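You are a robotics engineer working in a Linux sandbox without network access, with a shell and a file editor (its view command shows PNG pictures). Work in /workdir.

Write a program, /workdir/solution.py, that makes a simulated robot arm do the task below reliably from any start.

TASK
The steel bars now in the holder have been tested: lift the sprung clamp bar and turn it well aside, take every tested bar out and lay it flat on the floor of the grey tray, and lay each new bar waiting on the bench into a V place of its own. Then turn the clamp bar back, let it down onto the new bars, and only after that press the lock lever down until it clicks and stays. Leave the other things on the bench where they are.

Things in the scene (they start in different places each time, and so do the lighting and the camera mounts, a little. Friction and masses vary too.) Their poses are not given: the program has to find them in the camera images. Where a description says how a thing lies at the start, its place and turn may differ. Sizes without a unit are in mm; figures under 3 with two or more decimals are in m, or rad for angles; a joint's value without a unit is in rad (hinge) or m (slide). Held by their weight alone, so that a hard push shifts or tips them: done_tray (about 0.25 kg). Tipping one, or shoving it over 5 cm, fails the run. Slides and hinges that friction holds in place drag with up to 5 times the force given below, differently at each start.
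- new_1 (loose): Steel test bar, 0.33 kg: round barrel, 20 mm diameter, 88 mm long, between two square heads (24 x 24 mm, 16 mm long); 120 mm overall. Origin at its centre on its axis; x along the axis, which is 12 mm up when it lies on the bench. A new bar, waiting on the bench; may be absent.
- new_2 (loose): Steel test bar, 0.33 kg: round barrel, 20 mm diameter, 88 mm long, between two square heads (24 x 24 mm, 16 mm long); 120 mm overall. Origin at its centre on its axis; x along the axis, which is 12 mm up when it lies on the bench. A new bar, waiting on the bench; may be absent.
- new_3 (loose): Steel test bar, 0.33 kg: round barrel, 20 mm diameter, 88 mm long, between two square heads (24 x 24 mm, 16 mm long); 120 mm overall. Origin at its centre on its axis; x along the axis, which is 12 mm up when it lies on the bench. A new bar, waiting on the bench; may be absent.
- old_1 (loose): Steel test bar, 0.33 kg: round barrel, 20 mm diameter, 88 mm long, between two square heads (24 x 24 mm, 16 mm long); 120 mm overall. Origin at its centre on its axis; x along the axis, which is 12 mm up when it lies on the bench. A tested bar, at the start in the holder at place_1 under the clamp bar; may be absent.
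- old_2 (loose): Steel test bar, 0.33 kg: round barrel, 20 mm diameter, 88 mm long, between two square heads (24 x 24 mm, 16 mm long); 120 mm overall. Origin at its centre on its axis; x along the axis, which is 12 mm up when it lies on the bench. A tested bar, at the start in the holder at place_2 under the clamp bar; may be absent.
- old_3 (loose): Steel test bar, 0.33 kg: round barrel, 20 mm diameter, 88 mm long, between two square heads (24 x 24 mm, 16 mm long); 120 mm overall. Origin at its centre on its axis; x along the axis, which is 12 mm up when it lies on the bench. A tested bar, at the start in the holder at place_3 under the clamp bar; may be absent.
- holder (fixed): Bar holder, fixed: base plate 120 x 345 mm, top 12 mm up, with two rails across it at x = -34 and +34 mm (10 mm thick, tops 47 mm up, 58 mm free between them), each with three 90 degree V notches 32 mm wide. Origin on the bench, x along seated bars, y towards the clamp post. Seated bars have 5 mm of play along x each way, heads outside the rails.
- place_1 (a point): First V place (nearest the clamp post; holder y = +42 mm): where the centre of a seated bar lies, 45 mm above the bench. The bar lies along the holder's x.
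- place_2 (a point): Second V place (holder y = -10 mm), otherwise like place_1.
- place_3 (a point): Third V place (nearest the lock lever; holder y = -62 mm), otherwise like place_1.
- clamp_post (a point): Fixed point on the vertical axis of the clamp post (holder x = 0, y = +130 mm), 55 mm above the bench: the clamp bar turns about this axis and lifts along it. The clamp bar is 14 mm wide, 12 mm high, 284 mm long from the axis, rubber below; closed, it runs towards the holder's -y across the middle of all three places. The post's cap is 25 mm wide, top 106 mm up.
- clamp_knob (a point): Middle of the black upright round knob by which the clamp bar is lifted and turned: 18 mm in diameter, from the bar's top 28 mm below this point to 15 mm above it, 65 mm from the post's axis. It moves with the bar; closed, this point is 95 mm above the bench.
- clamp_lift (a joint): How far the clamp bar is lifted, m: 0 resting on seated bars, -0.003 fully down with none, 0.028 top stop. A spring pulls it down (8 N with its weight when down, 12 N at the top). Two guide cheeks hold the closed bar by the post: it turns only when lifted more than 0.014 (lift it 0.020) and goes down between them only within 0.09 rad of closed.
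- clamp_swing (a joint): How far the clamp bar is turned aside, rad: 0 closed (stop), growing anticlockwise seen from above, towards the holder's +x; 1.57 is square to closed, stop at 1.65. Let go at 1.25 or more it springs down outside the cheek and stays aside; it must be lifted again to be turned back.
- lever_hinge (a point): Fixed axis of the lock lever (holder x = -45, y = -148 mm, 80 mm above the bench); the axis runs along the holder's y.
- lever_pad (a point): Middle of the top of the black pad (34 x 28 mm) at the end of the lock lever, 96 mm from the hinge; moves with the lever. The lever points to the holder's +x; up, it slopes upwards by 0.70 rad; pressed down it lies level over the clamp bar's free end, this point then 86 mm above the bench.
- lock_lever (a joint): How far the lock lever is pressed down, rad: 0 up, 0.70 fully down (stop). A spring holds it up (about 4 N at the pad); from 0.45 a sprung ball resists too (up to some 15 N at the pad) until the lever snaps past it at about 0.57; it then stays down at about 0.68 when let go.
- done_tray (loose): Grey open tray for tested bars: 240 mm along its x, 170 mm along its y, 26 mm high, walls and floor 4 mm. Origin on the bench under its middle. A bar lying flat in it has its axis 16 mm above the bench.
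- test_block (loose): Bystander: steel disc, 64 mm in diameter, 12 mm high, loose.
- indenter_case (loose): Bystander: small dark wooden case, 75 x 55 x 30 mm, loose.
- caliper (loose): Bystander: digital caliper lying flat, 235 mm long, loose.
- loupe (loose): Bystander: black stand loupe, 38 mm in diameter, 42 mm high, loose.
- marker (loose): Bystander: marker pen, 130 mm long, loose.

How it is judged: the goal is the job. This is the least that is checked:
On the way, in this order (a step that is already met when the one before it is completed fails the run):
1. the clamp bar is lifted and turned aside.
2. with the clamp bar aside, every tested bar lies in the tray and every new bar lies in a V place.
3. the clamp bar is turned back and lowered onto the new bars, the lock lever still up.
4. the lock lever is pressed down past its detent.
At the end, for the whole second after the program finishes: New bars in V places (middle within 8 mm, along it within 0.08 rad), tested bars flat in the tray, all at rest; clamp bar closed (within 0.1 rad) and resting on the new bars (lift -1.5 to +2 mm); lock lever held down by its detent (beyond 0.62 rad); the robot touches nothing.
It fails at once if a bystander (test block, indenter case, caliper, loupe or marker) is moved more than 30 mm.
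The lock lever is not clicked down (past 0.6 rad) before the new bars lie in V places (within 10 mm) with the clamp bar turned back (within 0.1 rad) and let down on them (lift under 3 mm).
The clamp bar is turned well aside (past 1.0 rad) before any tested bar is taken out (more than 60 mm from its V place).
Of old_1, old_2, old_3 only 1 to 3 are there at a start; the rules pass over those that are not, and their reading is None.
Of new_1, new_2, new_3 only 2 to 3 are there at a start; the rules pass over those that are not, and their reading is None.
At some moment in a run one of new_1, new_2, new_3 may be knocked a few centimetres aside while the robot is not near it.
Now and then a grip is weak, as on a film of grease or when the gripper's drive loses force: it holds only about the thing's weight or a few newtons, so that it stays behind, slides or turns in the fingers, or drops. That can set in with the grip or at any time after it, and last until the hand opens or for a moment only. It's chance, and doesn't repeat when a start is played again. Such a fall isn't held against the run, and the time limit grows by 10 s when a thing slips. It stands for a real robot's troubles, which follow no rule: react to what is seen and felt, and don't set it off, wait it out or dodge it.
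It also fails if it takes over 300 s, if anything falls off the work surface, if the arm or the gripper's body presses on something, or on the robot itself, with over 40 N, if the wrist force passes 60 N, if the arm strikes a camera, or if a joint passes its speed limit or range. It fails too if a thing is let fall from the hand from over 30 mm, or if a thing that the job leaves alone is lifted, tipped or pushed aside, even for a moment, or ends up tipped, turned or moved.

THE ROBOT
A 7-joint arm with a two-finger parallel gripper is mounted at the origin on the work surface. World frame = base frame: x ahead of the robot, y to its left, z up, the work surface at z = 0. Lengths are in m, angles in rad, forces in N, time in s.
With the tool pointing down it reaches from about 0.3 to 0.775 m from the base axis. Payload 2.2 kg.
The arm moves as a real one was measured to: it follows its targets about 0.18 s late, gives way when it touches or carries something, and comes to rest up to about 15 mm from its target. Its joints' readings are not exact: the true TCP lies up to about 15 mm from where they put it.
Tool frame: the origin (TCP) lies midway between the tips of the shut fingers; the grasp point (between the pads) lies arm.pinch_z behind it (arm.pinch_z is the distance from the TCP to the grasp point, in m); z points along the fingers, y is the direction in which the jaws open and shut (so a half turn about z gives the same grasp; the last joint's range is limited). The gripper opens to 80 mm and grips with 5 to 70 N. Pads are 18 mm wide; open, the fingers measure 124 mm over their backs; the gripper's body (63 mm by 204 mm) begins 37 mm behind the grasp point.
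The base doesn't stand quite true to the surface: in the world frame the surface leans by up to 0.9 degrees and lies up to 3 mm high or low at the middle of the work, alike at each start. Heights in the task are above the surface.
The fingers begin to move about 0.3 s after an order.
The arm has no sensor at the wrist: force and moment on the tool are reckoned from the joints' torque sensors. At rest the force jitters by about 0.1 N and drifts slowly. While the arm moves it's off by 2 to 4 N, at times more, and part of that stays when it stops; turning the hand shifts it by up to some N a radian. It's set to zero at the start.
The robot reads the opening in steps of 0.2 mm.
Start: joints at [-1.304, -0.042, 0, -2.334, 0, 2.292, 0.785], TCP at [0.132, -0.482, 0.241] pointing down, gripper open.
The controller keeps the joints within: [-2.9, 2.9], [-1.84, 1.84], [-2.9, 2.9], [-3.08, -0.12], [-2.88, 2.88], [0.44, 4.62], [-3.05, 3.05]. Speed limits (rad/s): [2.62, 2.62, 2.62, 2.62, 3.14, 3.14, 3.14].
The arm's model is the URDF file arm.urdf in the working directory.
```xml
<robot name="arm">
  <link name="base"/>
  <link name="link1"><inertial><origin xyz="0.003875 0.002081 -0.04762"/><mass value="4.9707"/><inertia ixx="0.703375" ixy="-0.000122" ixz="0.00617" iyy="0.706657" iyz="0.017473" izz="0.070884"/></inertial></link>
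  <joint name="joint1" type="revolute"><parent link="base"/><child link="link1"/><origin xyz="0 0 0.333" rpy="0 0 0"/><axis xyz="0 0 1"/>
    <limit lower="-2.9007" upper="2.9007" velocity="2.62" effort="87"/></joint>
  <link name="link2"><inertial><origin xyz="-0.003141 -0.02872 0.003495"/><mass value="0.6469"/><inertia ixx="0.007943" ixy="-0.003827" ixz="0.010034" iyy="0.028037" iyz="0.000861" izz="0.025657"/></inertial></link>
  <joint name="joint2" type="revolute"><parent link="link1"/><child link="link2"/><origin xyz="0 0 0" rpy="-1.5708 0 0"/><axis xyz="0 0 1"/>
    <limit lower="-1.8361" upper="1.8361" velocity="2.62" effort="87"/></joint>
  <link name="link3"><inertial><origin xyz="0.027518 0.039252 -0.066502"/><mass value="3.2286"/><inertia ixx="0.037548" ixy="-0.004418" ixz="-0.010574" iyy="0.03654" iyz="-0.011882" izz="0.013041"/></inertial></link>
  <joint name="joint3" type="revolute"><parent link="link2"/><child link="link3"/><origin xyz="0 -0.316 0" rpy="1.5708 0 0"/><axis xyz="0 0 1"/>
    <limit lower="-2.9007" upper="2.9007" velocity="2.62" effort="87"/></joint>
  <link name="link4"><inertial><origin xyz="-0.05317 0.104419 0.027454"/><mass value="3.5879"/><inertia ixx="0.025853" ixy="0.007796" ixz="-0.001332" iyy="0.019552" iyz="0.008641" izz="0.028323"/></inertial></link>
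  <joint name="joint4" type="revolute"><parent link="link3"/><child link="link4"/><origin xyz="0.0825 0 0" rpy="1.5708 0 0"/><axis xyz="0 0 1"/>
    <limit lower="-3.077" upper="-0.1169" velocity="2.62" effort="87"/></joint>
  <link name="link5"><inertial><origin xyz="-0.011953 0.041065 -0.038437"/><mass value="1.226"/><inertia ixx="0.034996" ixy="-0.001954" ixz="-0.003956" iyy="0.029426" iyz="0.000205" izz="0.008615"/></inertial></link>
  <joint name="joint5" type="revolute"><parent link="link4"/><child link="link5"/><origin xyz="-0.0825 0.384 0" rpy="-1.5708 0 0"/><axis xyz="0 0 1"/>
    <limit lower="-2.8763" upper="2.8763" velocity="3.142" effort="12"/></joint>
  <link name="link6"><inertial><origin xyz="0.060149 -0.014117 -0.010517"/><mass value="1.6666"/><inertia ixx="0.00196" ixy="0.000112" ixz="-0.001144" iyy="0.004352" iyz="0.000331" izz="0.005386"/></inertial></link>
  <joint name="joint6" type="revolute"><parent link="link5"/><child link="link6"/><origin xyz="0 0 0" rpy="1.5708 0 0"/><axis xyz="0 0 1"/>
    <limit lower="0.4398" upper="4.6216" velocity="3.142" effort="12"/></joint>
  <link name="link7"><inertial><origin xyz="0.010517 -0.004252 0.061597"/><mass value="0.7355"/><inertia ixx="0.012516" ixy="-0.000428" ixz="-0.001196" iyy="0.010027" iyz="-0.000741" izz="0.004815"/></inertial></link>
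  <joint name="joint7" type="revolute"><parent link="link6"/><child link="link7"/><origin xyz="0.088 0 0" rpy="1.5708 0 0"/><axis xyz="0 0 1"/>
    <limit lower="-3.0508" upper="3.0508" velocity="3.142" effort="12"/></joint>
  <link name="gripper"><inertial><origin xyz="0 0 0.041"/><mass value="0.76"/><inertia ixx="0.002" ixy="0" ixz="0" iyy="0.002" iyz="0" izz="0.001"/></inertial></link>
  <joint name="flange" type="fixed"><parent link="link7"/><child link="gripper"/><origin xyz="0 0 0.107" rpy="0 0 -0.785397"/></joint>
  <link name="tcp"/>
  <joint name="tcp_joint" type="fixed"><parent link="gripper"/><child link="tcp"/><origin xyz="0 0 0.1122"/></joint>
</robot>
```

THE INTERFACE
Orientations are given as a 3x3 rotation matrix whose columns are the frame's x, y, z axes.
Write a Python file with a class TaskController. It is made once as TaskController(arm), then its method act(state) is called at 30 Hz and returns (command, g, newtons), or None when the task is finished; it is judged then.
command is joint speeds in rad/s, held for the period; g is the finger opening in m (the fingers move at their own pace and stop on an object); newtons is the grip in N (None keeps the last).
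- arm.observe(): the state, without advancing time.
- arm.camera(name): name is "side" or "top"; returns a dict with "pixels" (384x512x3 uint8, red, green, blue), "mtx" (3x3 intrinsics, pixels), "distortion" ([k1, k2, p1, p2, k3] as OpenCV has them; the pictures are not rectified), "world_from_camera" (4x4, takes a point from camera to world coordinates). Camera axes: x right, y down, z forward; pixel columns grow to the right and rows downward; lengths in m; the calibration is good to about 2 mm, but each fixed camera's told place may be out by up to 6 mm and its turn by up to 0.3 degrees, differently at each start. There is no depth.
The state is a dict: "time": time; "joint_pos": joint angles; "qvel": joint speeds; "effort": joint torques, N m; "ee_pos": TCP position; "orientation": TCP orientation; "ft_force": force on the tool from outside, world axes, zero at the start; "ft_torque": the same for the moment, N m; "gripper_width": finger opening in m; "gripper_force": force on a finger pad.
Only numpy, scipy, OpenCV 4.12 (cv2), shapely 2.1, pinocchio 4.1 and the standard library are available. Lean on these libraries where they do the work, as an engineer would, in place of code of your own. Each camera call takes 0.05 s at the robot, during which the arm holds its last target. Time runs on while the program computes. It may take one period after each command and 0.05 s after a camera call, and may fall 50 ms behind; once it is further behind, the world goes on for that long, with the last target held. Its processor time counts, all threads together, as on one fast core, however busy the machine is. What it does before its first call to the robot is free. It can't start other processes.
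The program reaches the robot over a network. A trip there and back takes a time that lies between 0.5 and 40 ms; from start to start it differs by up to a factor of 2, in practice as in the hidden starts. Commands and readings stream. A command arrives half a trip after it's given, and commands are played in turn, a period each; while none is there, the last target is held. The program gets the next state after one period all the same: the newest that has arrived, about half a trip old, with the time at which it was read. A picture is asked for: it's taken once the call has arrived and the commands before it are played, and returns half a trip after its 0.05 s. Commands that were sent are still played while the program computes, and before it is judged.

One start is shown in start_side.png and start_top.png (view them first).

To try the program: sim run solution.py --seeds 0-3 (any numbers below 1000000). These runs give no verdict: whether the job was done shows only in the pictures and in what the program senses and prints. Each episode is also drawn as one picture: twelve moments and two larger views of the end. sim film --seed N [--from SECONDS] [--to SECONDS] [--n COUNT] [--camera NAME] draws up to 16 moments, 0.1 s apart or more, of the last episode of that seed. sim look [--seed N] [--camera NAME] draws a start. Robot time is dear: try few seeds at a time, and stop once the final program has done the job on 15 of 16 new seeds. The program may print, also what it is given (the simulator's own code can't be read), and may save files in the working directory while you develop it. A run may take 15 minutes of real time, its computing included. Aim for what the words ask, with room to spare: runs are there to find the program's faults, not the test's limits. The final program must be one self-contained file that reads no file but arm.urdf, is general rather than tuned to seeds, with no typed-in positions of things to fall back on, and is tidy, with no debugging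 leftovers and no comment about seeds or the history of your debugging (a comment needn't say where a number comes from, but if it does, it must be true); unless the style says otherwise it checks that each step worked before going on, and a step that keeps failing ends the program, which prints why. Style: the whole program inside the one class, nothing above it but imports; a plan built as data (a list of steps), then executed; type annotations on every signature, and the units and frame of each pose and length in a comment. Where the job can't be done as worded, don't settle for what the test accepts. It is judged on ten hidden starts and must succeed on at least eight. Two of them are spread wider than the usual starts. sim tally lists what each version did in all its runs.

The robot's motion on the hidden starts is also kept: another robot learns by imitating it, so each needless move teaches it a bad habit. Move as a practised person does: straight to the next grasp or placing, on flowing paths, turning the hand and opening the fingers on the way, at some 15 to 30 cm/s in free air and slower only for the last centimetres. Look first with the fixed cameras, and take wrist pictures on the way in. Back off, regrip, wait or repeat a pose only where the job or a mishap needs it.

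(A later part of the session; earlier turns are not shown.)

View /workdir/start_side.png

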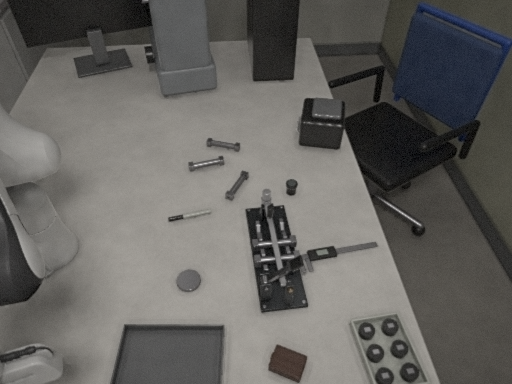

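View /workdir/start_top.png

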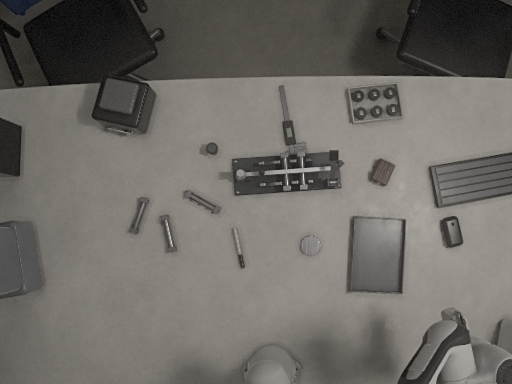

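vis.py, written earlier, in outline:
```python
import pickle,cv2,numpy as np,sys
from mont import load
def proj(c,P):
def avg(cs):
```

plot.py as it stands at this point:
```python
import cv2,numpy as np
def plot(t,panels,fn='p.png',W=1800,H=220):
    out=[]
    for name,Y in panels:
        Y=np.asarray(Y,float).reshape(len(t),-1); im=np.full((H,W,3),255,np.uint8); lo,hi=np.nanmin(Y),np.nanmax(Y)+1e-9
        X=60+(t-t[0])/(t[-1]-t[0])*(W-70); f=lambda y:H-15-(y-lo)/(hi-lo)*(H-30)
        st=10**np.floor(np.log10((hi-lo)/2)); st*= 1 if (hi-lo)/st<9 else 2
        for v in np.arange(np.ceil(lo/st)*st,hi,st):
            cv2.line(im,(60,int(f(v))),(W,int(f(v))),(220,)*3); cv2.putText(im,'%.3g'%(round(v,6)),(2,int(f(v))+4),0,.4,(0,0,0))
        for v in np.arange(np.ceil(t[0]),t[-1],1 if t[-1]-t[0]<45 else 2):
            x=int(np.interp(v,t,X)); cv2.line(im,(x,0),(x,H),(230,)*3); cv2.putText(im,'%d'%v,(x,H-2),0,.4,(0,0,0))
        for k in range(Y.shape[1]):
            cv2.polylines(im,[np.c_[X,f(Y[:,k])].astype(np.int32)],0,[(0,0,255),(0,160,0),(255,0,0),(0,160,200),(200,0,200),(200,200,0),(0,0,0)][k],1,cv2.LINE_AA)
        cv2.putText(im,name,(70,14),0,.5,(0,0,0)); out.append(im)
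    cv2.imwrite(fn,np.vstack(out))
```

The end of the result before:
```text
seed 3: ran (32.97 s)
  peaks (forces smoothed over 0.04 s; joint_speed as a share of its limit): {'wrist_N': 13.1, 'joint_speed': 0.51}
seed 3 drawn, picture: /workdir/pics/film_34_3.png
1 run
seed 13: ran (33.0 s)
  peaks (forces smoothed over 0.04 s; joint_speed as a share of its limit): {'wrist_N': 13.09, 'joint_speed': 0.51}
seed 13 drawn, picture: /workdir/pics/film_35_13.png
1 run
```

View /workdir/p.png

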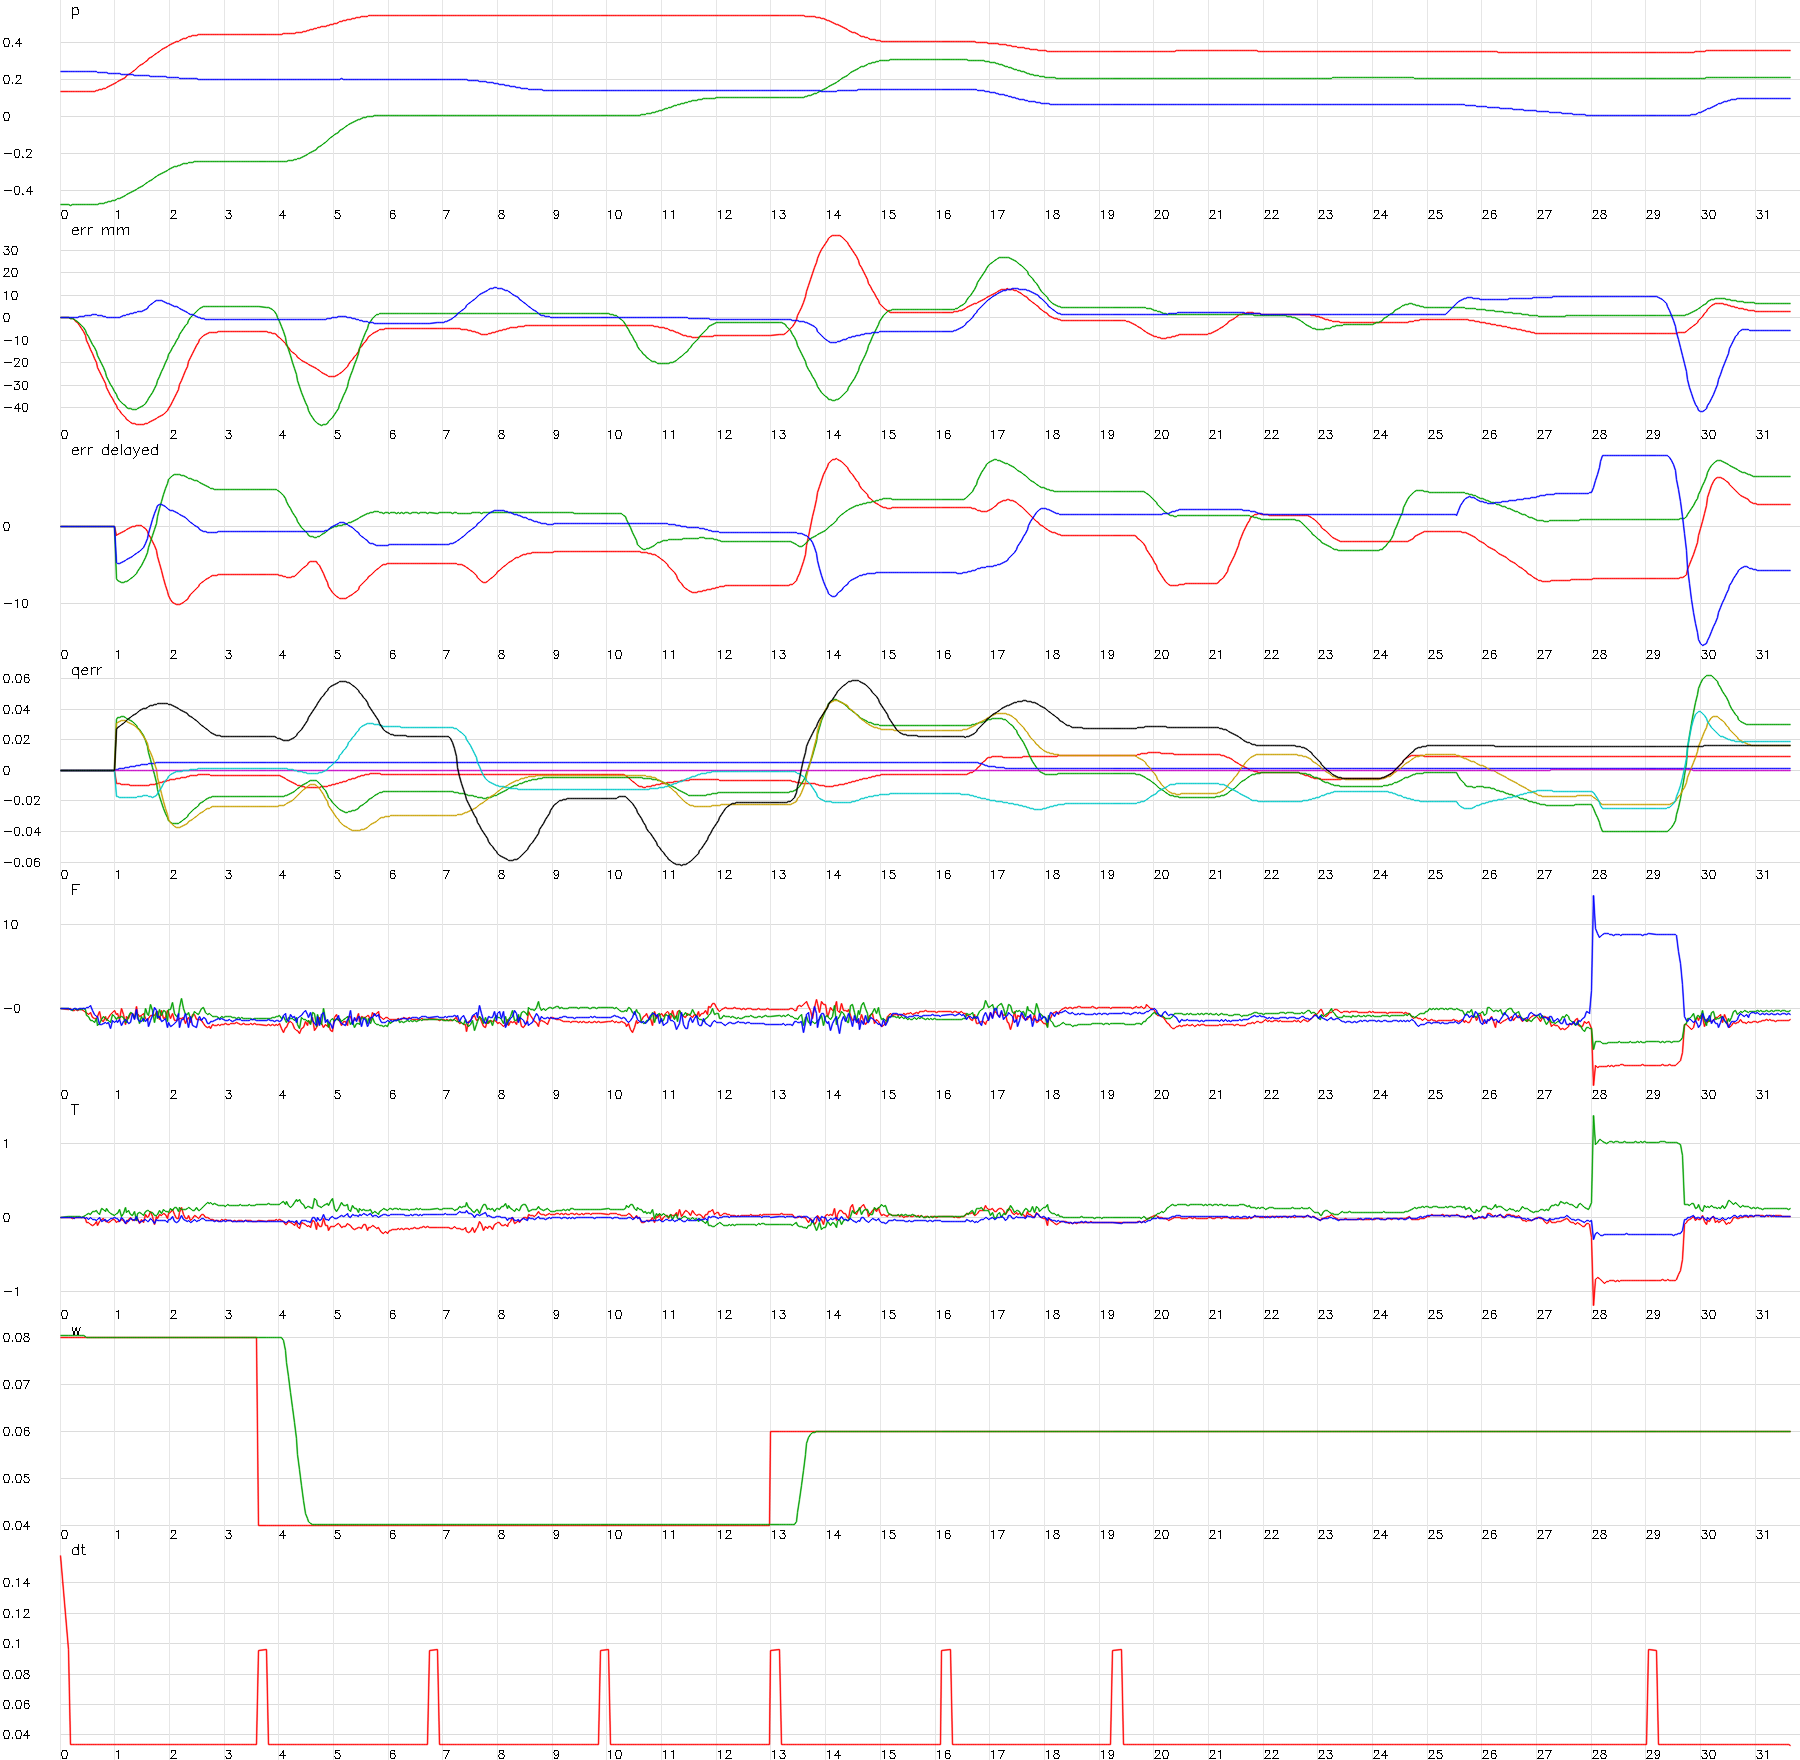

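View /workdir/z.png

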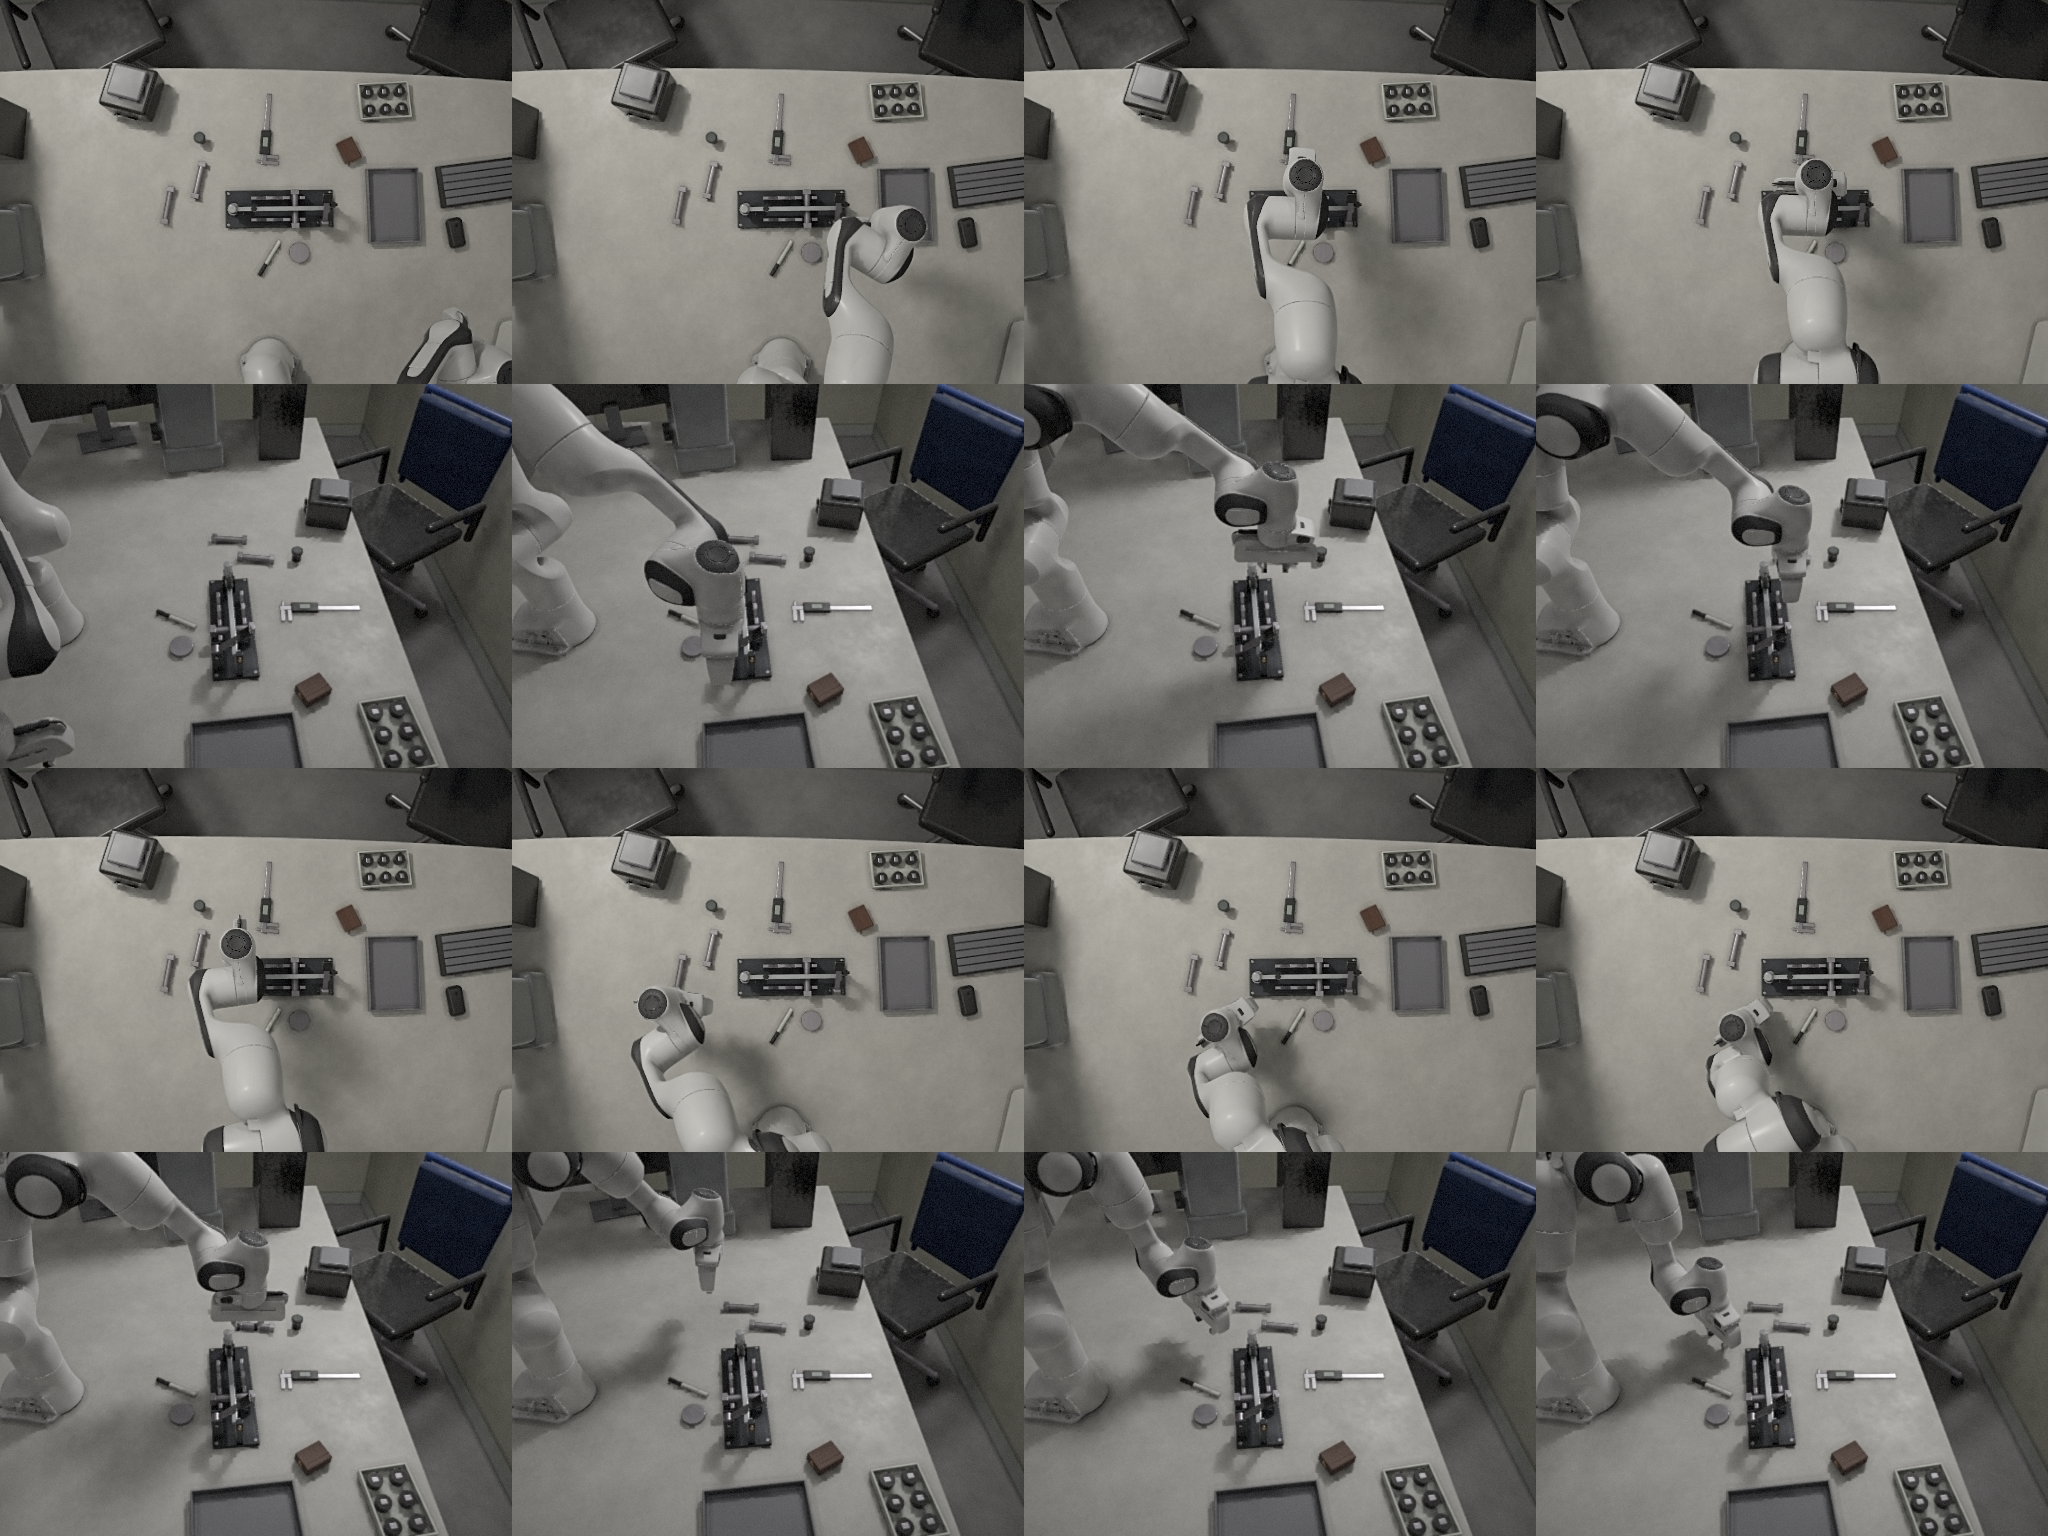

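```bash
cd /workdir; cat > a2.py <<'E'
import pickle,numpy as np,cv2,pinocchio as pin
from vis import proj
np.set_printoptions(precision=3,suppress=True,linewidth=170)
m=pin.buildModelFromUrdf('arm.urdf'); d=m.createData(); f=m.getFrameId('tcp')
rows=[]
for s in (3,13):
    log,pics=pickle.load(open(f'data/e{s}.pkl','rb'))
    print(s,[p['state']['ee_pos'] for p in pics][-1])
    for n in('top','side'):
        r=[]
        for p in pics[1:]:
            st=p['state']; c=p[n]; R=st['orientation']; P=st['ee_pos']
            W=lambda x:np.asarray(x,float)@R.T+P
            ctr=proj(c,W([0,0,-.15 if n=='side' else -.25])).astype(int); h=70 if n=='side' else 45; k=4 if n=='side' else 280/45; w=35 if n=='side' else 22
            im=cv2.getRectSubPix(c['pixels'],(2*h*5//10*1+0 if 0 else int(280/k*1.0),int(2*h)),tuple(map(float,ctr)))
            H,Wd=im.shape[:2]; im=cv2.resize(np.clip(im[...,::-1]*1.4,0,255).astype(np.uint8),(280,560),interpolation=cv2.INTER_CUBIC)
            def dr(x,col):
                u=(proj(c,W(x))-ctr+[(Wd-1)/2,(H-1)/2]+.5)*[280/Wd,560/H]-.5; cv2.polylines(im,[u.round().astype(np.int32)],0,col,1)
            g=st['gripper_width']/2
            for sg in(-1,1): dr([[-.009,sg*g,-.018],[-.009,sg*g,0],[.009,sg*g,0],[.009,sg*g,-.018]],(0,0,255))
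            a=np.linspace(0,6.29,30); dr(np.c_[.035*np.cos(a),.035*np.sin(a),a*0-.2992],(0,255,0))
            r.append(im)
        rows.append(np.hstack(r))
    A=lambda k:np.array([l[k] for l in log])
    q,qt,qd,t=A('joint_pos'),A('qt'),A('qvel'),A('time')
    Kq=np.diag([40,30,50,25,35,25,10.]);Kx=np.diag([750,750,750,15,15,15.])
    tau=[]
    for i in range(len(q)):
        J=pin.computeFrameJacobian(m,d,q[i],m.getFrameId('gripper'),pin.LOCAL_WORLD_ALIGNED); tau.append((Kq+J.T@Kx@J)@(qt[max(i-2,0)]-q[i]))
    if s==3:
        from plot import plot
        plot(t,[(str(j),np.c_[np.array(tau)[:,j],qd[:,j]*10]) for j in (0,1,3,5,6)]+[('eff-g',A('effort')-np.array([pin.computeGeneralizedGravity(m,d,x).copy() for x in q]))],H=280)
cv2.imwrite('z.png',np.vstack(rows))
E
python a2.py
```

View /workdir/p.png

View /workdir/z.png

```text
3 [0.343 0.201 0.003]
13 [0.343 0.201 0.003]
```

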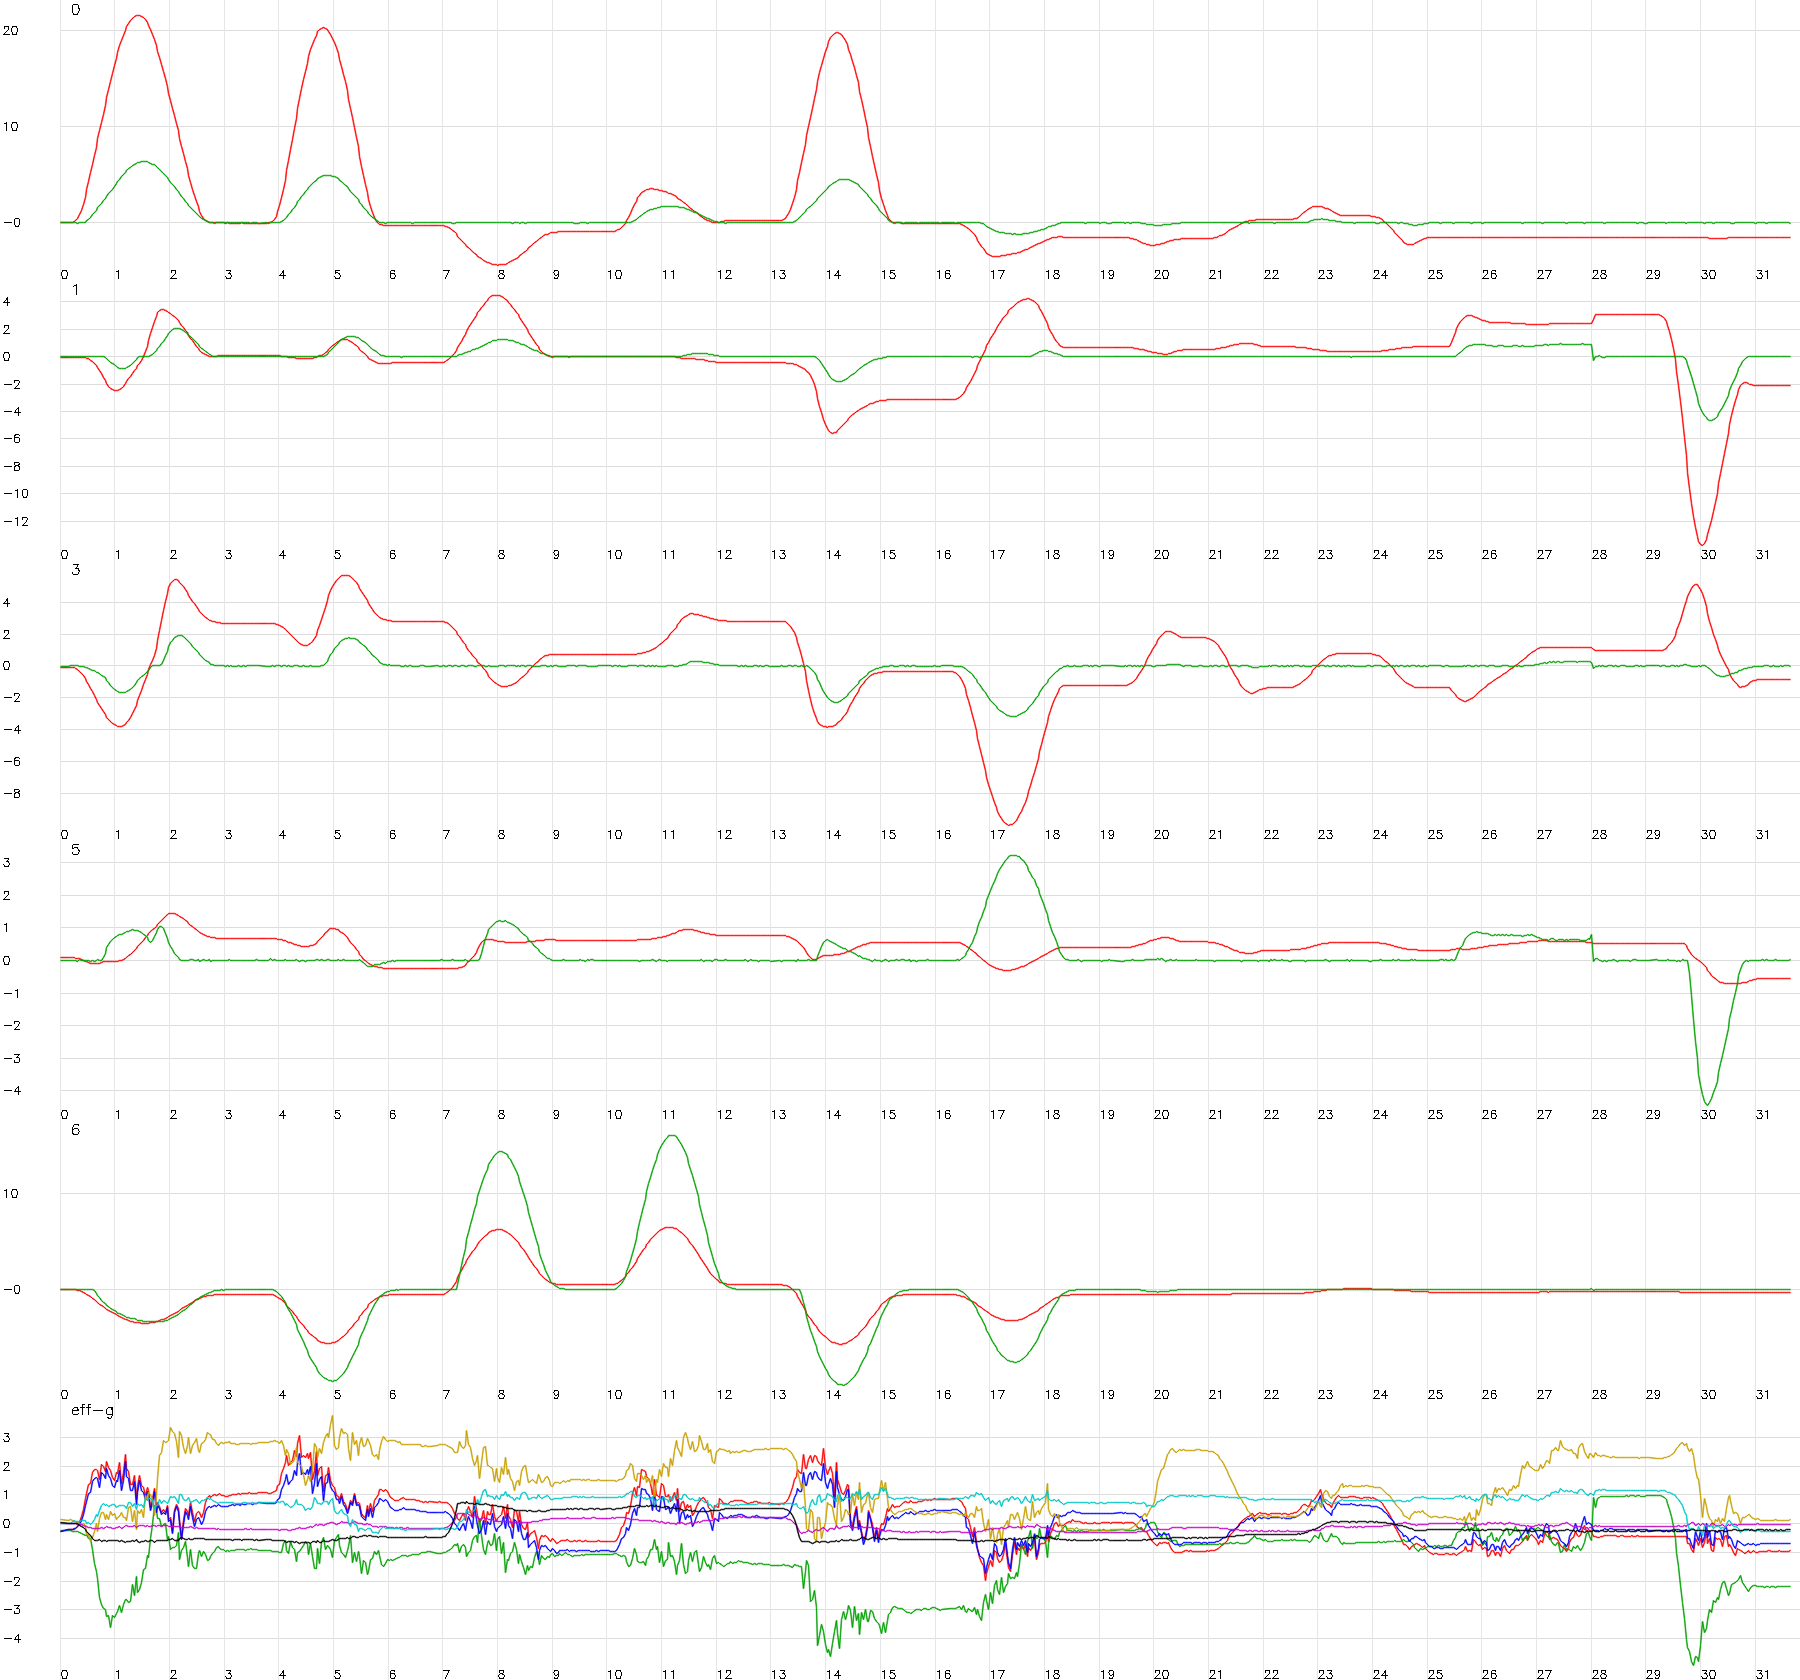

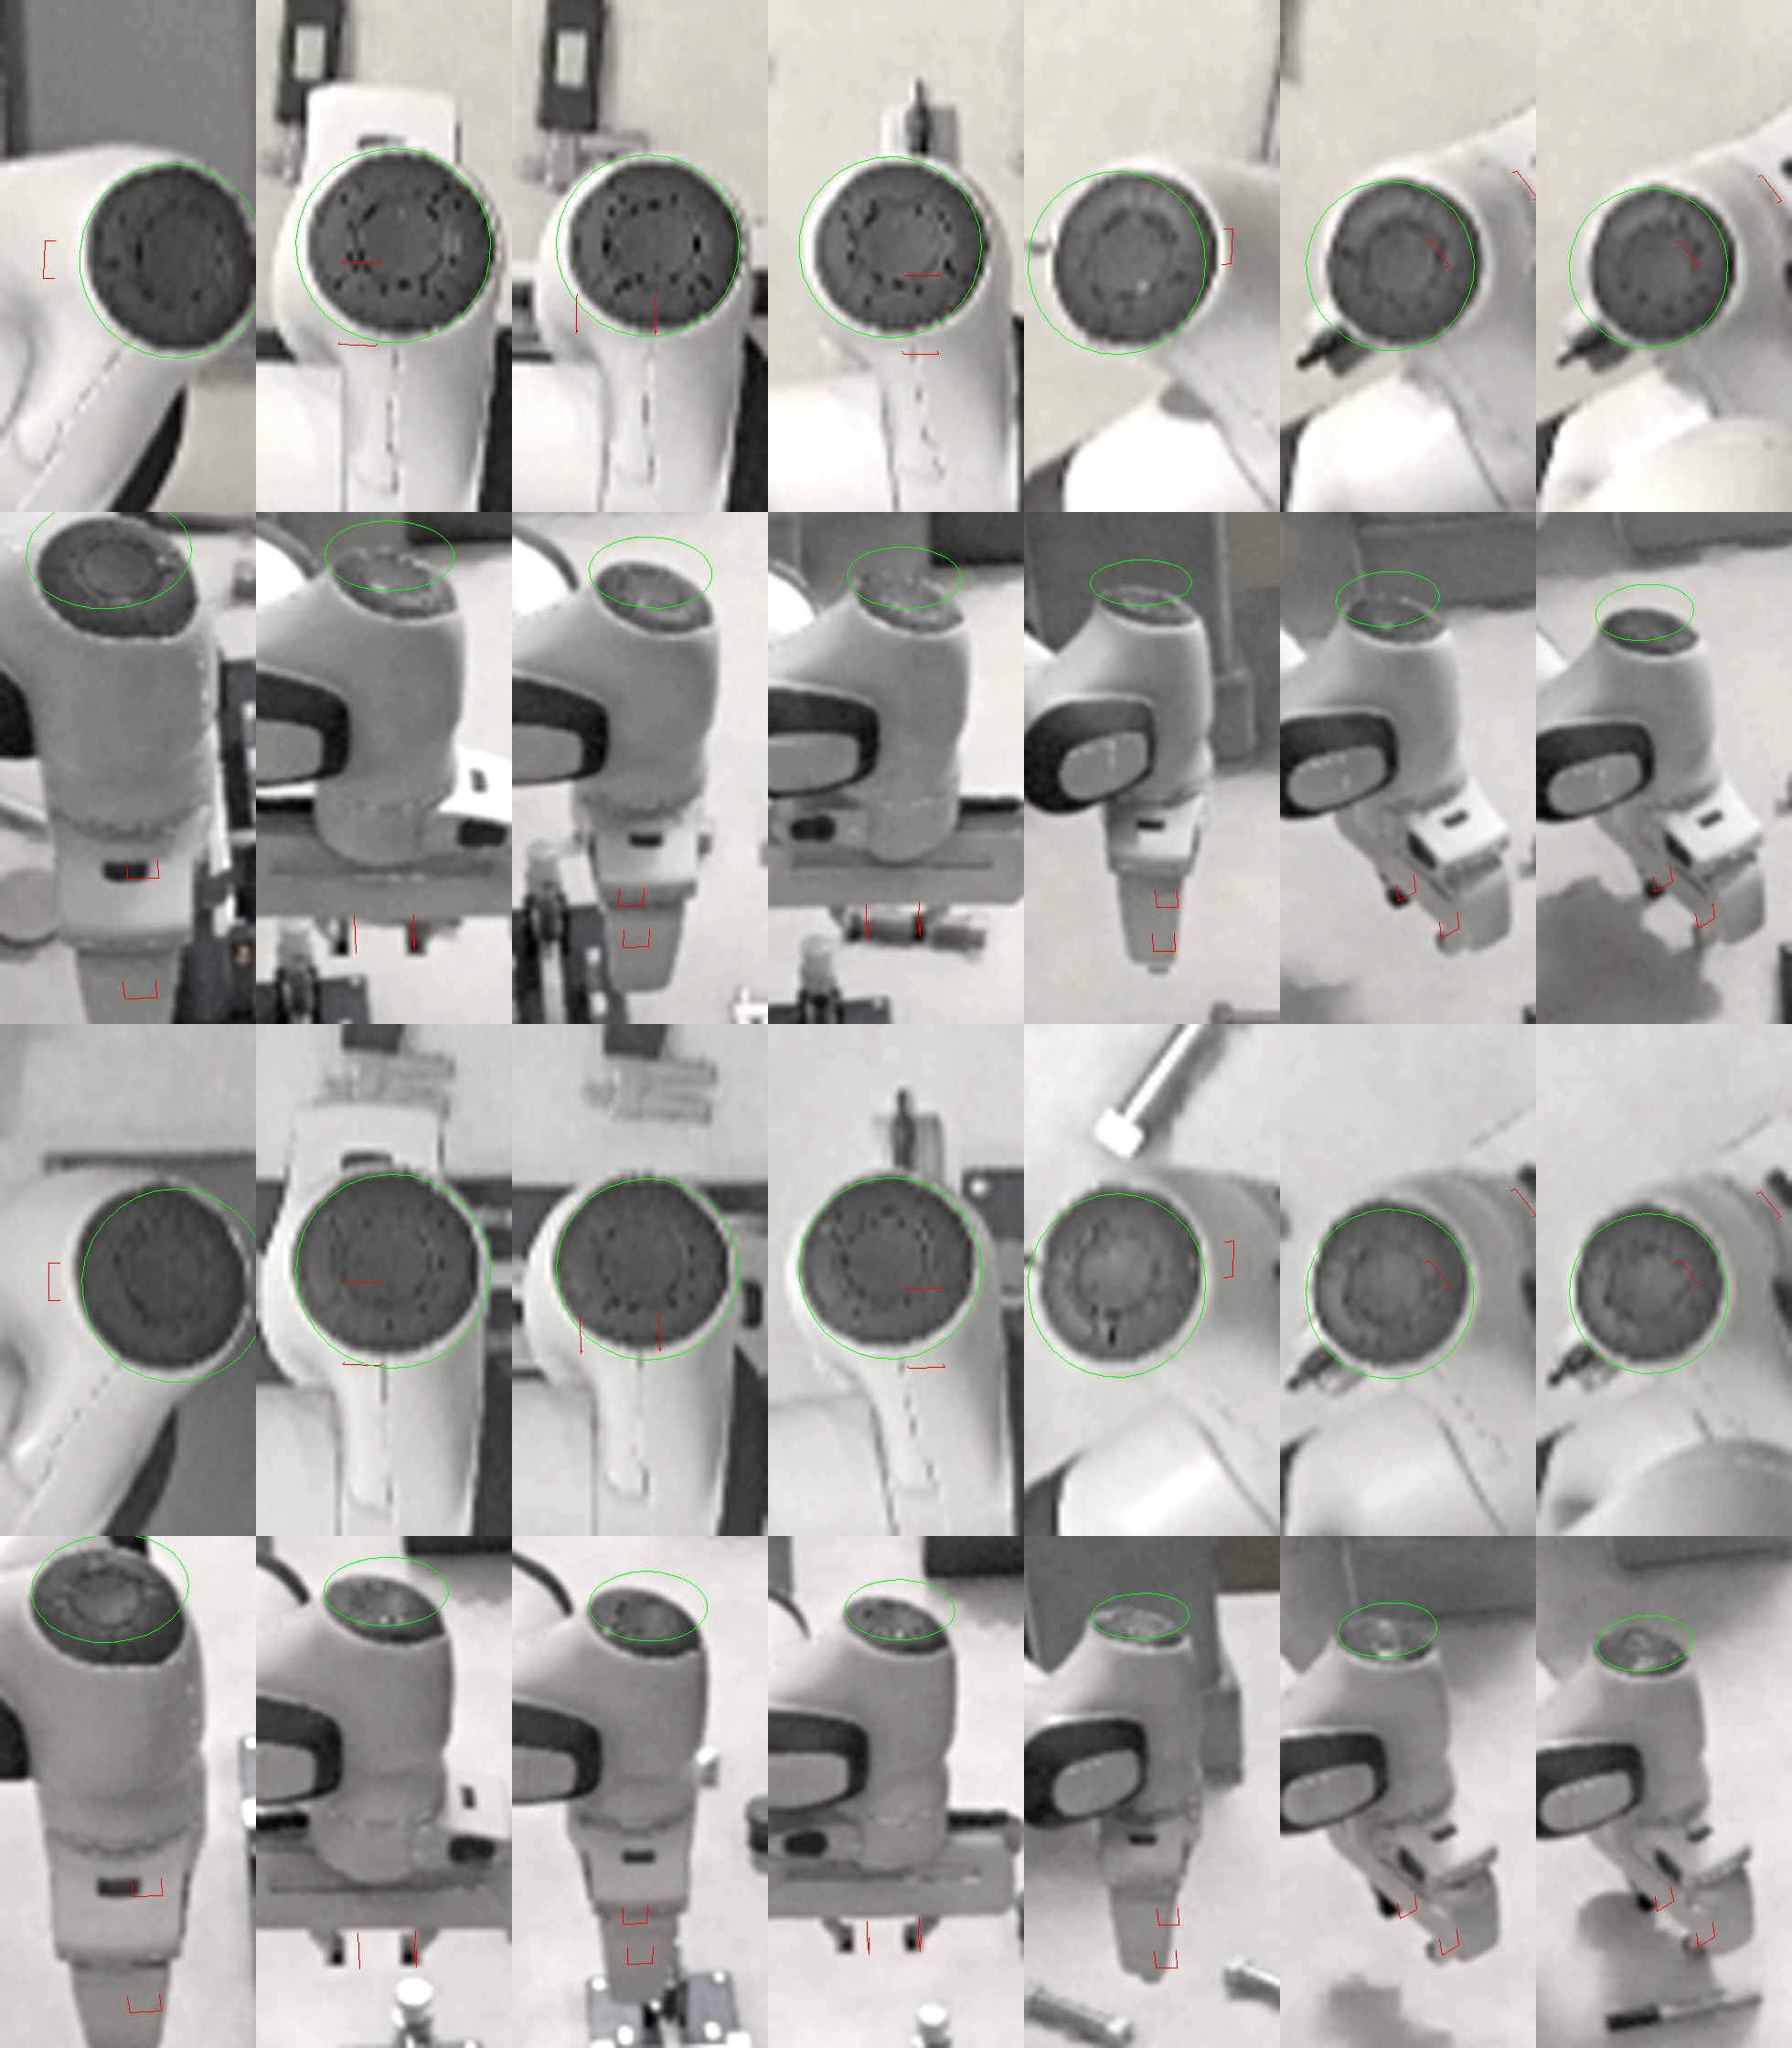

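```bash
cd /workdir; cat > a3.py <<'E'
import pickle,numpy as np,pinocchio as pin
from scipy.optimize import least_squares
np.set_printoptions(precision=3,suppress=True,linewidth=170)
m=pin.buildModelFromUrdf('arm.urdf'); d=m.createData()
for s in (3,13):
    log,pics=pickle.load(open(f'data/e{s}.pkl','rb'))
    print(pics[-1]['state']['ee_pos']*1e3)
    A=lambda k:np.array([l[k] for l in log])
    q,qt,qd,t=A('joint_pos'),A('qt'),A('qvel'),A('time')
    y=A('effort')-np.array([pin.computeGeneralizedGravity(m,d,x).copy() for x in q])
    for fr in('gripper','link7','tcp'):
      J=np.array([pin.computeFrameJacobian(m,d,x,m.getFrameId(fr),pin.LOCAL_WORLD_ALIGNED).copy() for x in q])
      best=None
      for dl in np.arange(0.03,.16,.01):
        e=np.array([np.interp(t-dl,t,qt[:,j]) for j in range(7)]).T-q
        cols=[]
        for v in (e,-qd):
            cols+=[v*np.eye(7)[j] for j in range(7)]
            for sl in(slice(0,3),slice(3,6)): cols.append(np.einsum('nij,nik,nk->nj',J[:,sl],J[:,sl],v))
        cols+=[np.ones_like(e)*np.eye(7)[j] for j in range(7)]
        X=np.stack(cols,-1).reshape(-1,len(cols)); c=np.linalg.lstsq(X,y.ravel(),rcond=None)[0]; r=(X@c-y.ravel()).reshape(-1,7)
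        if best is None or r.std()<best[0]: best=(r.std(),dl,c,r.std(0))
      print(s,fr,*best,sep='\n  ')
    qdd=np.gradient(qd,t,axis=0); fr=A('effort')-np.array([pin.rnea(m,d,a,b,c).copy() for a,b,c in zip(q,qd,qdd)])
    for j in range(7):
        print(j,[ (np.median(fr[k,j]).round(2), fr[k,j].std().round(2)) if k.any() else None for k in (qd[:,j]<-.2,(qd[:,j]<-.02)&(qd[:,j]>-.2),(qd[:,j]>.02)&(qd[:,j]<.2),qd[:,j]>.2)])
E
python a3.py | sed 's/np.float64//g'; python -c "import coal; print(coal.__version__)"
```

```text
[343.238 200.951   2.649]
3
  gripper
  0.25313025700591074
  0.12000000000000002
  [ 52.845  23.003 -28.449  29.927 256.929  23.606   7.327 420.29   19.371   5.085   4.174 -11.14    5.564  -3.879   1.914   0.48   30.939   2.344   0.401  -0.969   0.142
   0.903   0.013   0.311  -0.01 ]
  [0.34  0.278 0.332 0.341 0.068 0.148 0.051]
3
  link7
  0.2824865453990505
  0.12000000000000002
  [ 52.94   12.653 -32.253  40.045 311.815  16.956   7.487 408.403  19.171   5.091   3.072 -12.072   6.431  -2.991   1.046   0.493  29.769   2.325   0.379  -0.995   0.093
   1.03    0.009   0.408  -0.01 ]
  [0.339 0.34  0.332 0.344 0.086 0.3   0.051]
3
  tcp
  0.2661605563670884
  0.12000000000000002
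  [ 64.789  36.083 -36.026  28.175 151.496  24.658   9.108 336.698  17.044   6.24    5.393 -19.098   5.443  -4.149   2.161   0.719  23.265   2.046   0.374  -0.95    0.082
   0.796   0.006   0.234  -0.001]
  [0.339 0.284 0.343 0.369 0.087 0.193 0.047]
0 [None, ((-0.85), (0.3)), ((0.97), (0.28)), ((1.22), (0.36))]
1 [((-3.21), (0.26)), ((-3.16), (0.8)), ((-0.73), (0.42)), ((-0.79), (0.32))]
2 [None, None, None, None]
3 [((0.11), (0.33)), ((0.48), (0.37)), ((2.71), (0.32)), None]
4 [None, None, None, None]
5 [((-0.08), (0.16)), ((-0.11), (0.15)), ((0.9), (0.15)), ((0.81), (0.08))]
6 [((-0.58), (0.06)), ((-0.55), (0.04)), ((0.51), (0.06)), ((0.56), (0.09))]
[343.24  200.952   2.652]
13
  gripper
  0.3298696148190676
  0.13
  [  0.544  31.625 182.374  14.697 -46.27   30.521   5.167 460.641  13.997   0.464   5.89   46.881   4.011  -6.925   2.533   0.292  38.127   1.538   0.552   0.181   1.056
  -0.977   0.136  -0.255   0.227]
  [0.475 0.255 0.497 0.356 0.17  0.089 0.248]
13
  link7
  0.35032107401462154
  0.12000000000000002
  [ -0.328  20.872 174.854  25.957 -37.618  23.148   6.039 439.5    13.724   0.348   4.842  45.135   5.341  -5.812   1.728   0.467  40.466   1.638   0.517   0.147   0.983
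  -0.836   0.116  -0.147   0.237]
  [0.472 0.319 0.493 0.396 0.15  0.236 0.238]
13
  tcp
  0.33899931747423706
  0.12000000000000002
  [  12.487   45.632  171.87    13.248 -123.076   31.103    7.683  361.138   11.604    1.746    7.517   41.116    3.901   -7.524    3.095    0.682   32.357    1.366
    0.508    0.2      0.969   -1.086    0.142   -0.333    0.244]
  [0.482 0.268 0.483 0.363 0.188 0.206 0.239]
0 [None, ((-0.11), (0.22)), ((0.73), (0.49)), ((0.56), (0.55))]
1 [((-1.79), (0.12)), ((-2.17), (0.85)), ((0.57), (0.51)), ((0.18), (0.11))]
2 [None, None, None, None]
3 [((-1.45), (0.39)), ((-0.9), (0.64)), ((0.51), (0.63)), None]
4 [None, None, None, None]
5 [((-0.83), (0.06)), ((-0.78), (0.11)), ((0.36), (0.12)), ((0.4), (0.06))]
6 [((-0.37), (0.28)), ((-0.37), (0.25)), ((0.64), (0.29)), ((0.76), (0.34))]
Traceback (most recent call last):
  File "<string>", line 1, in <module>
    import coal; print(coal.__version__)
    ^^^^^^^^^^^
ImportError: libstdc++.so.6: cannot open shared object file: No such file or directory
```

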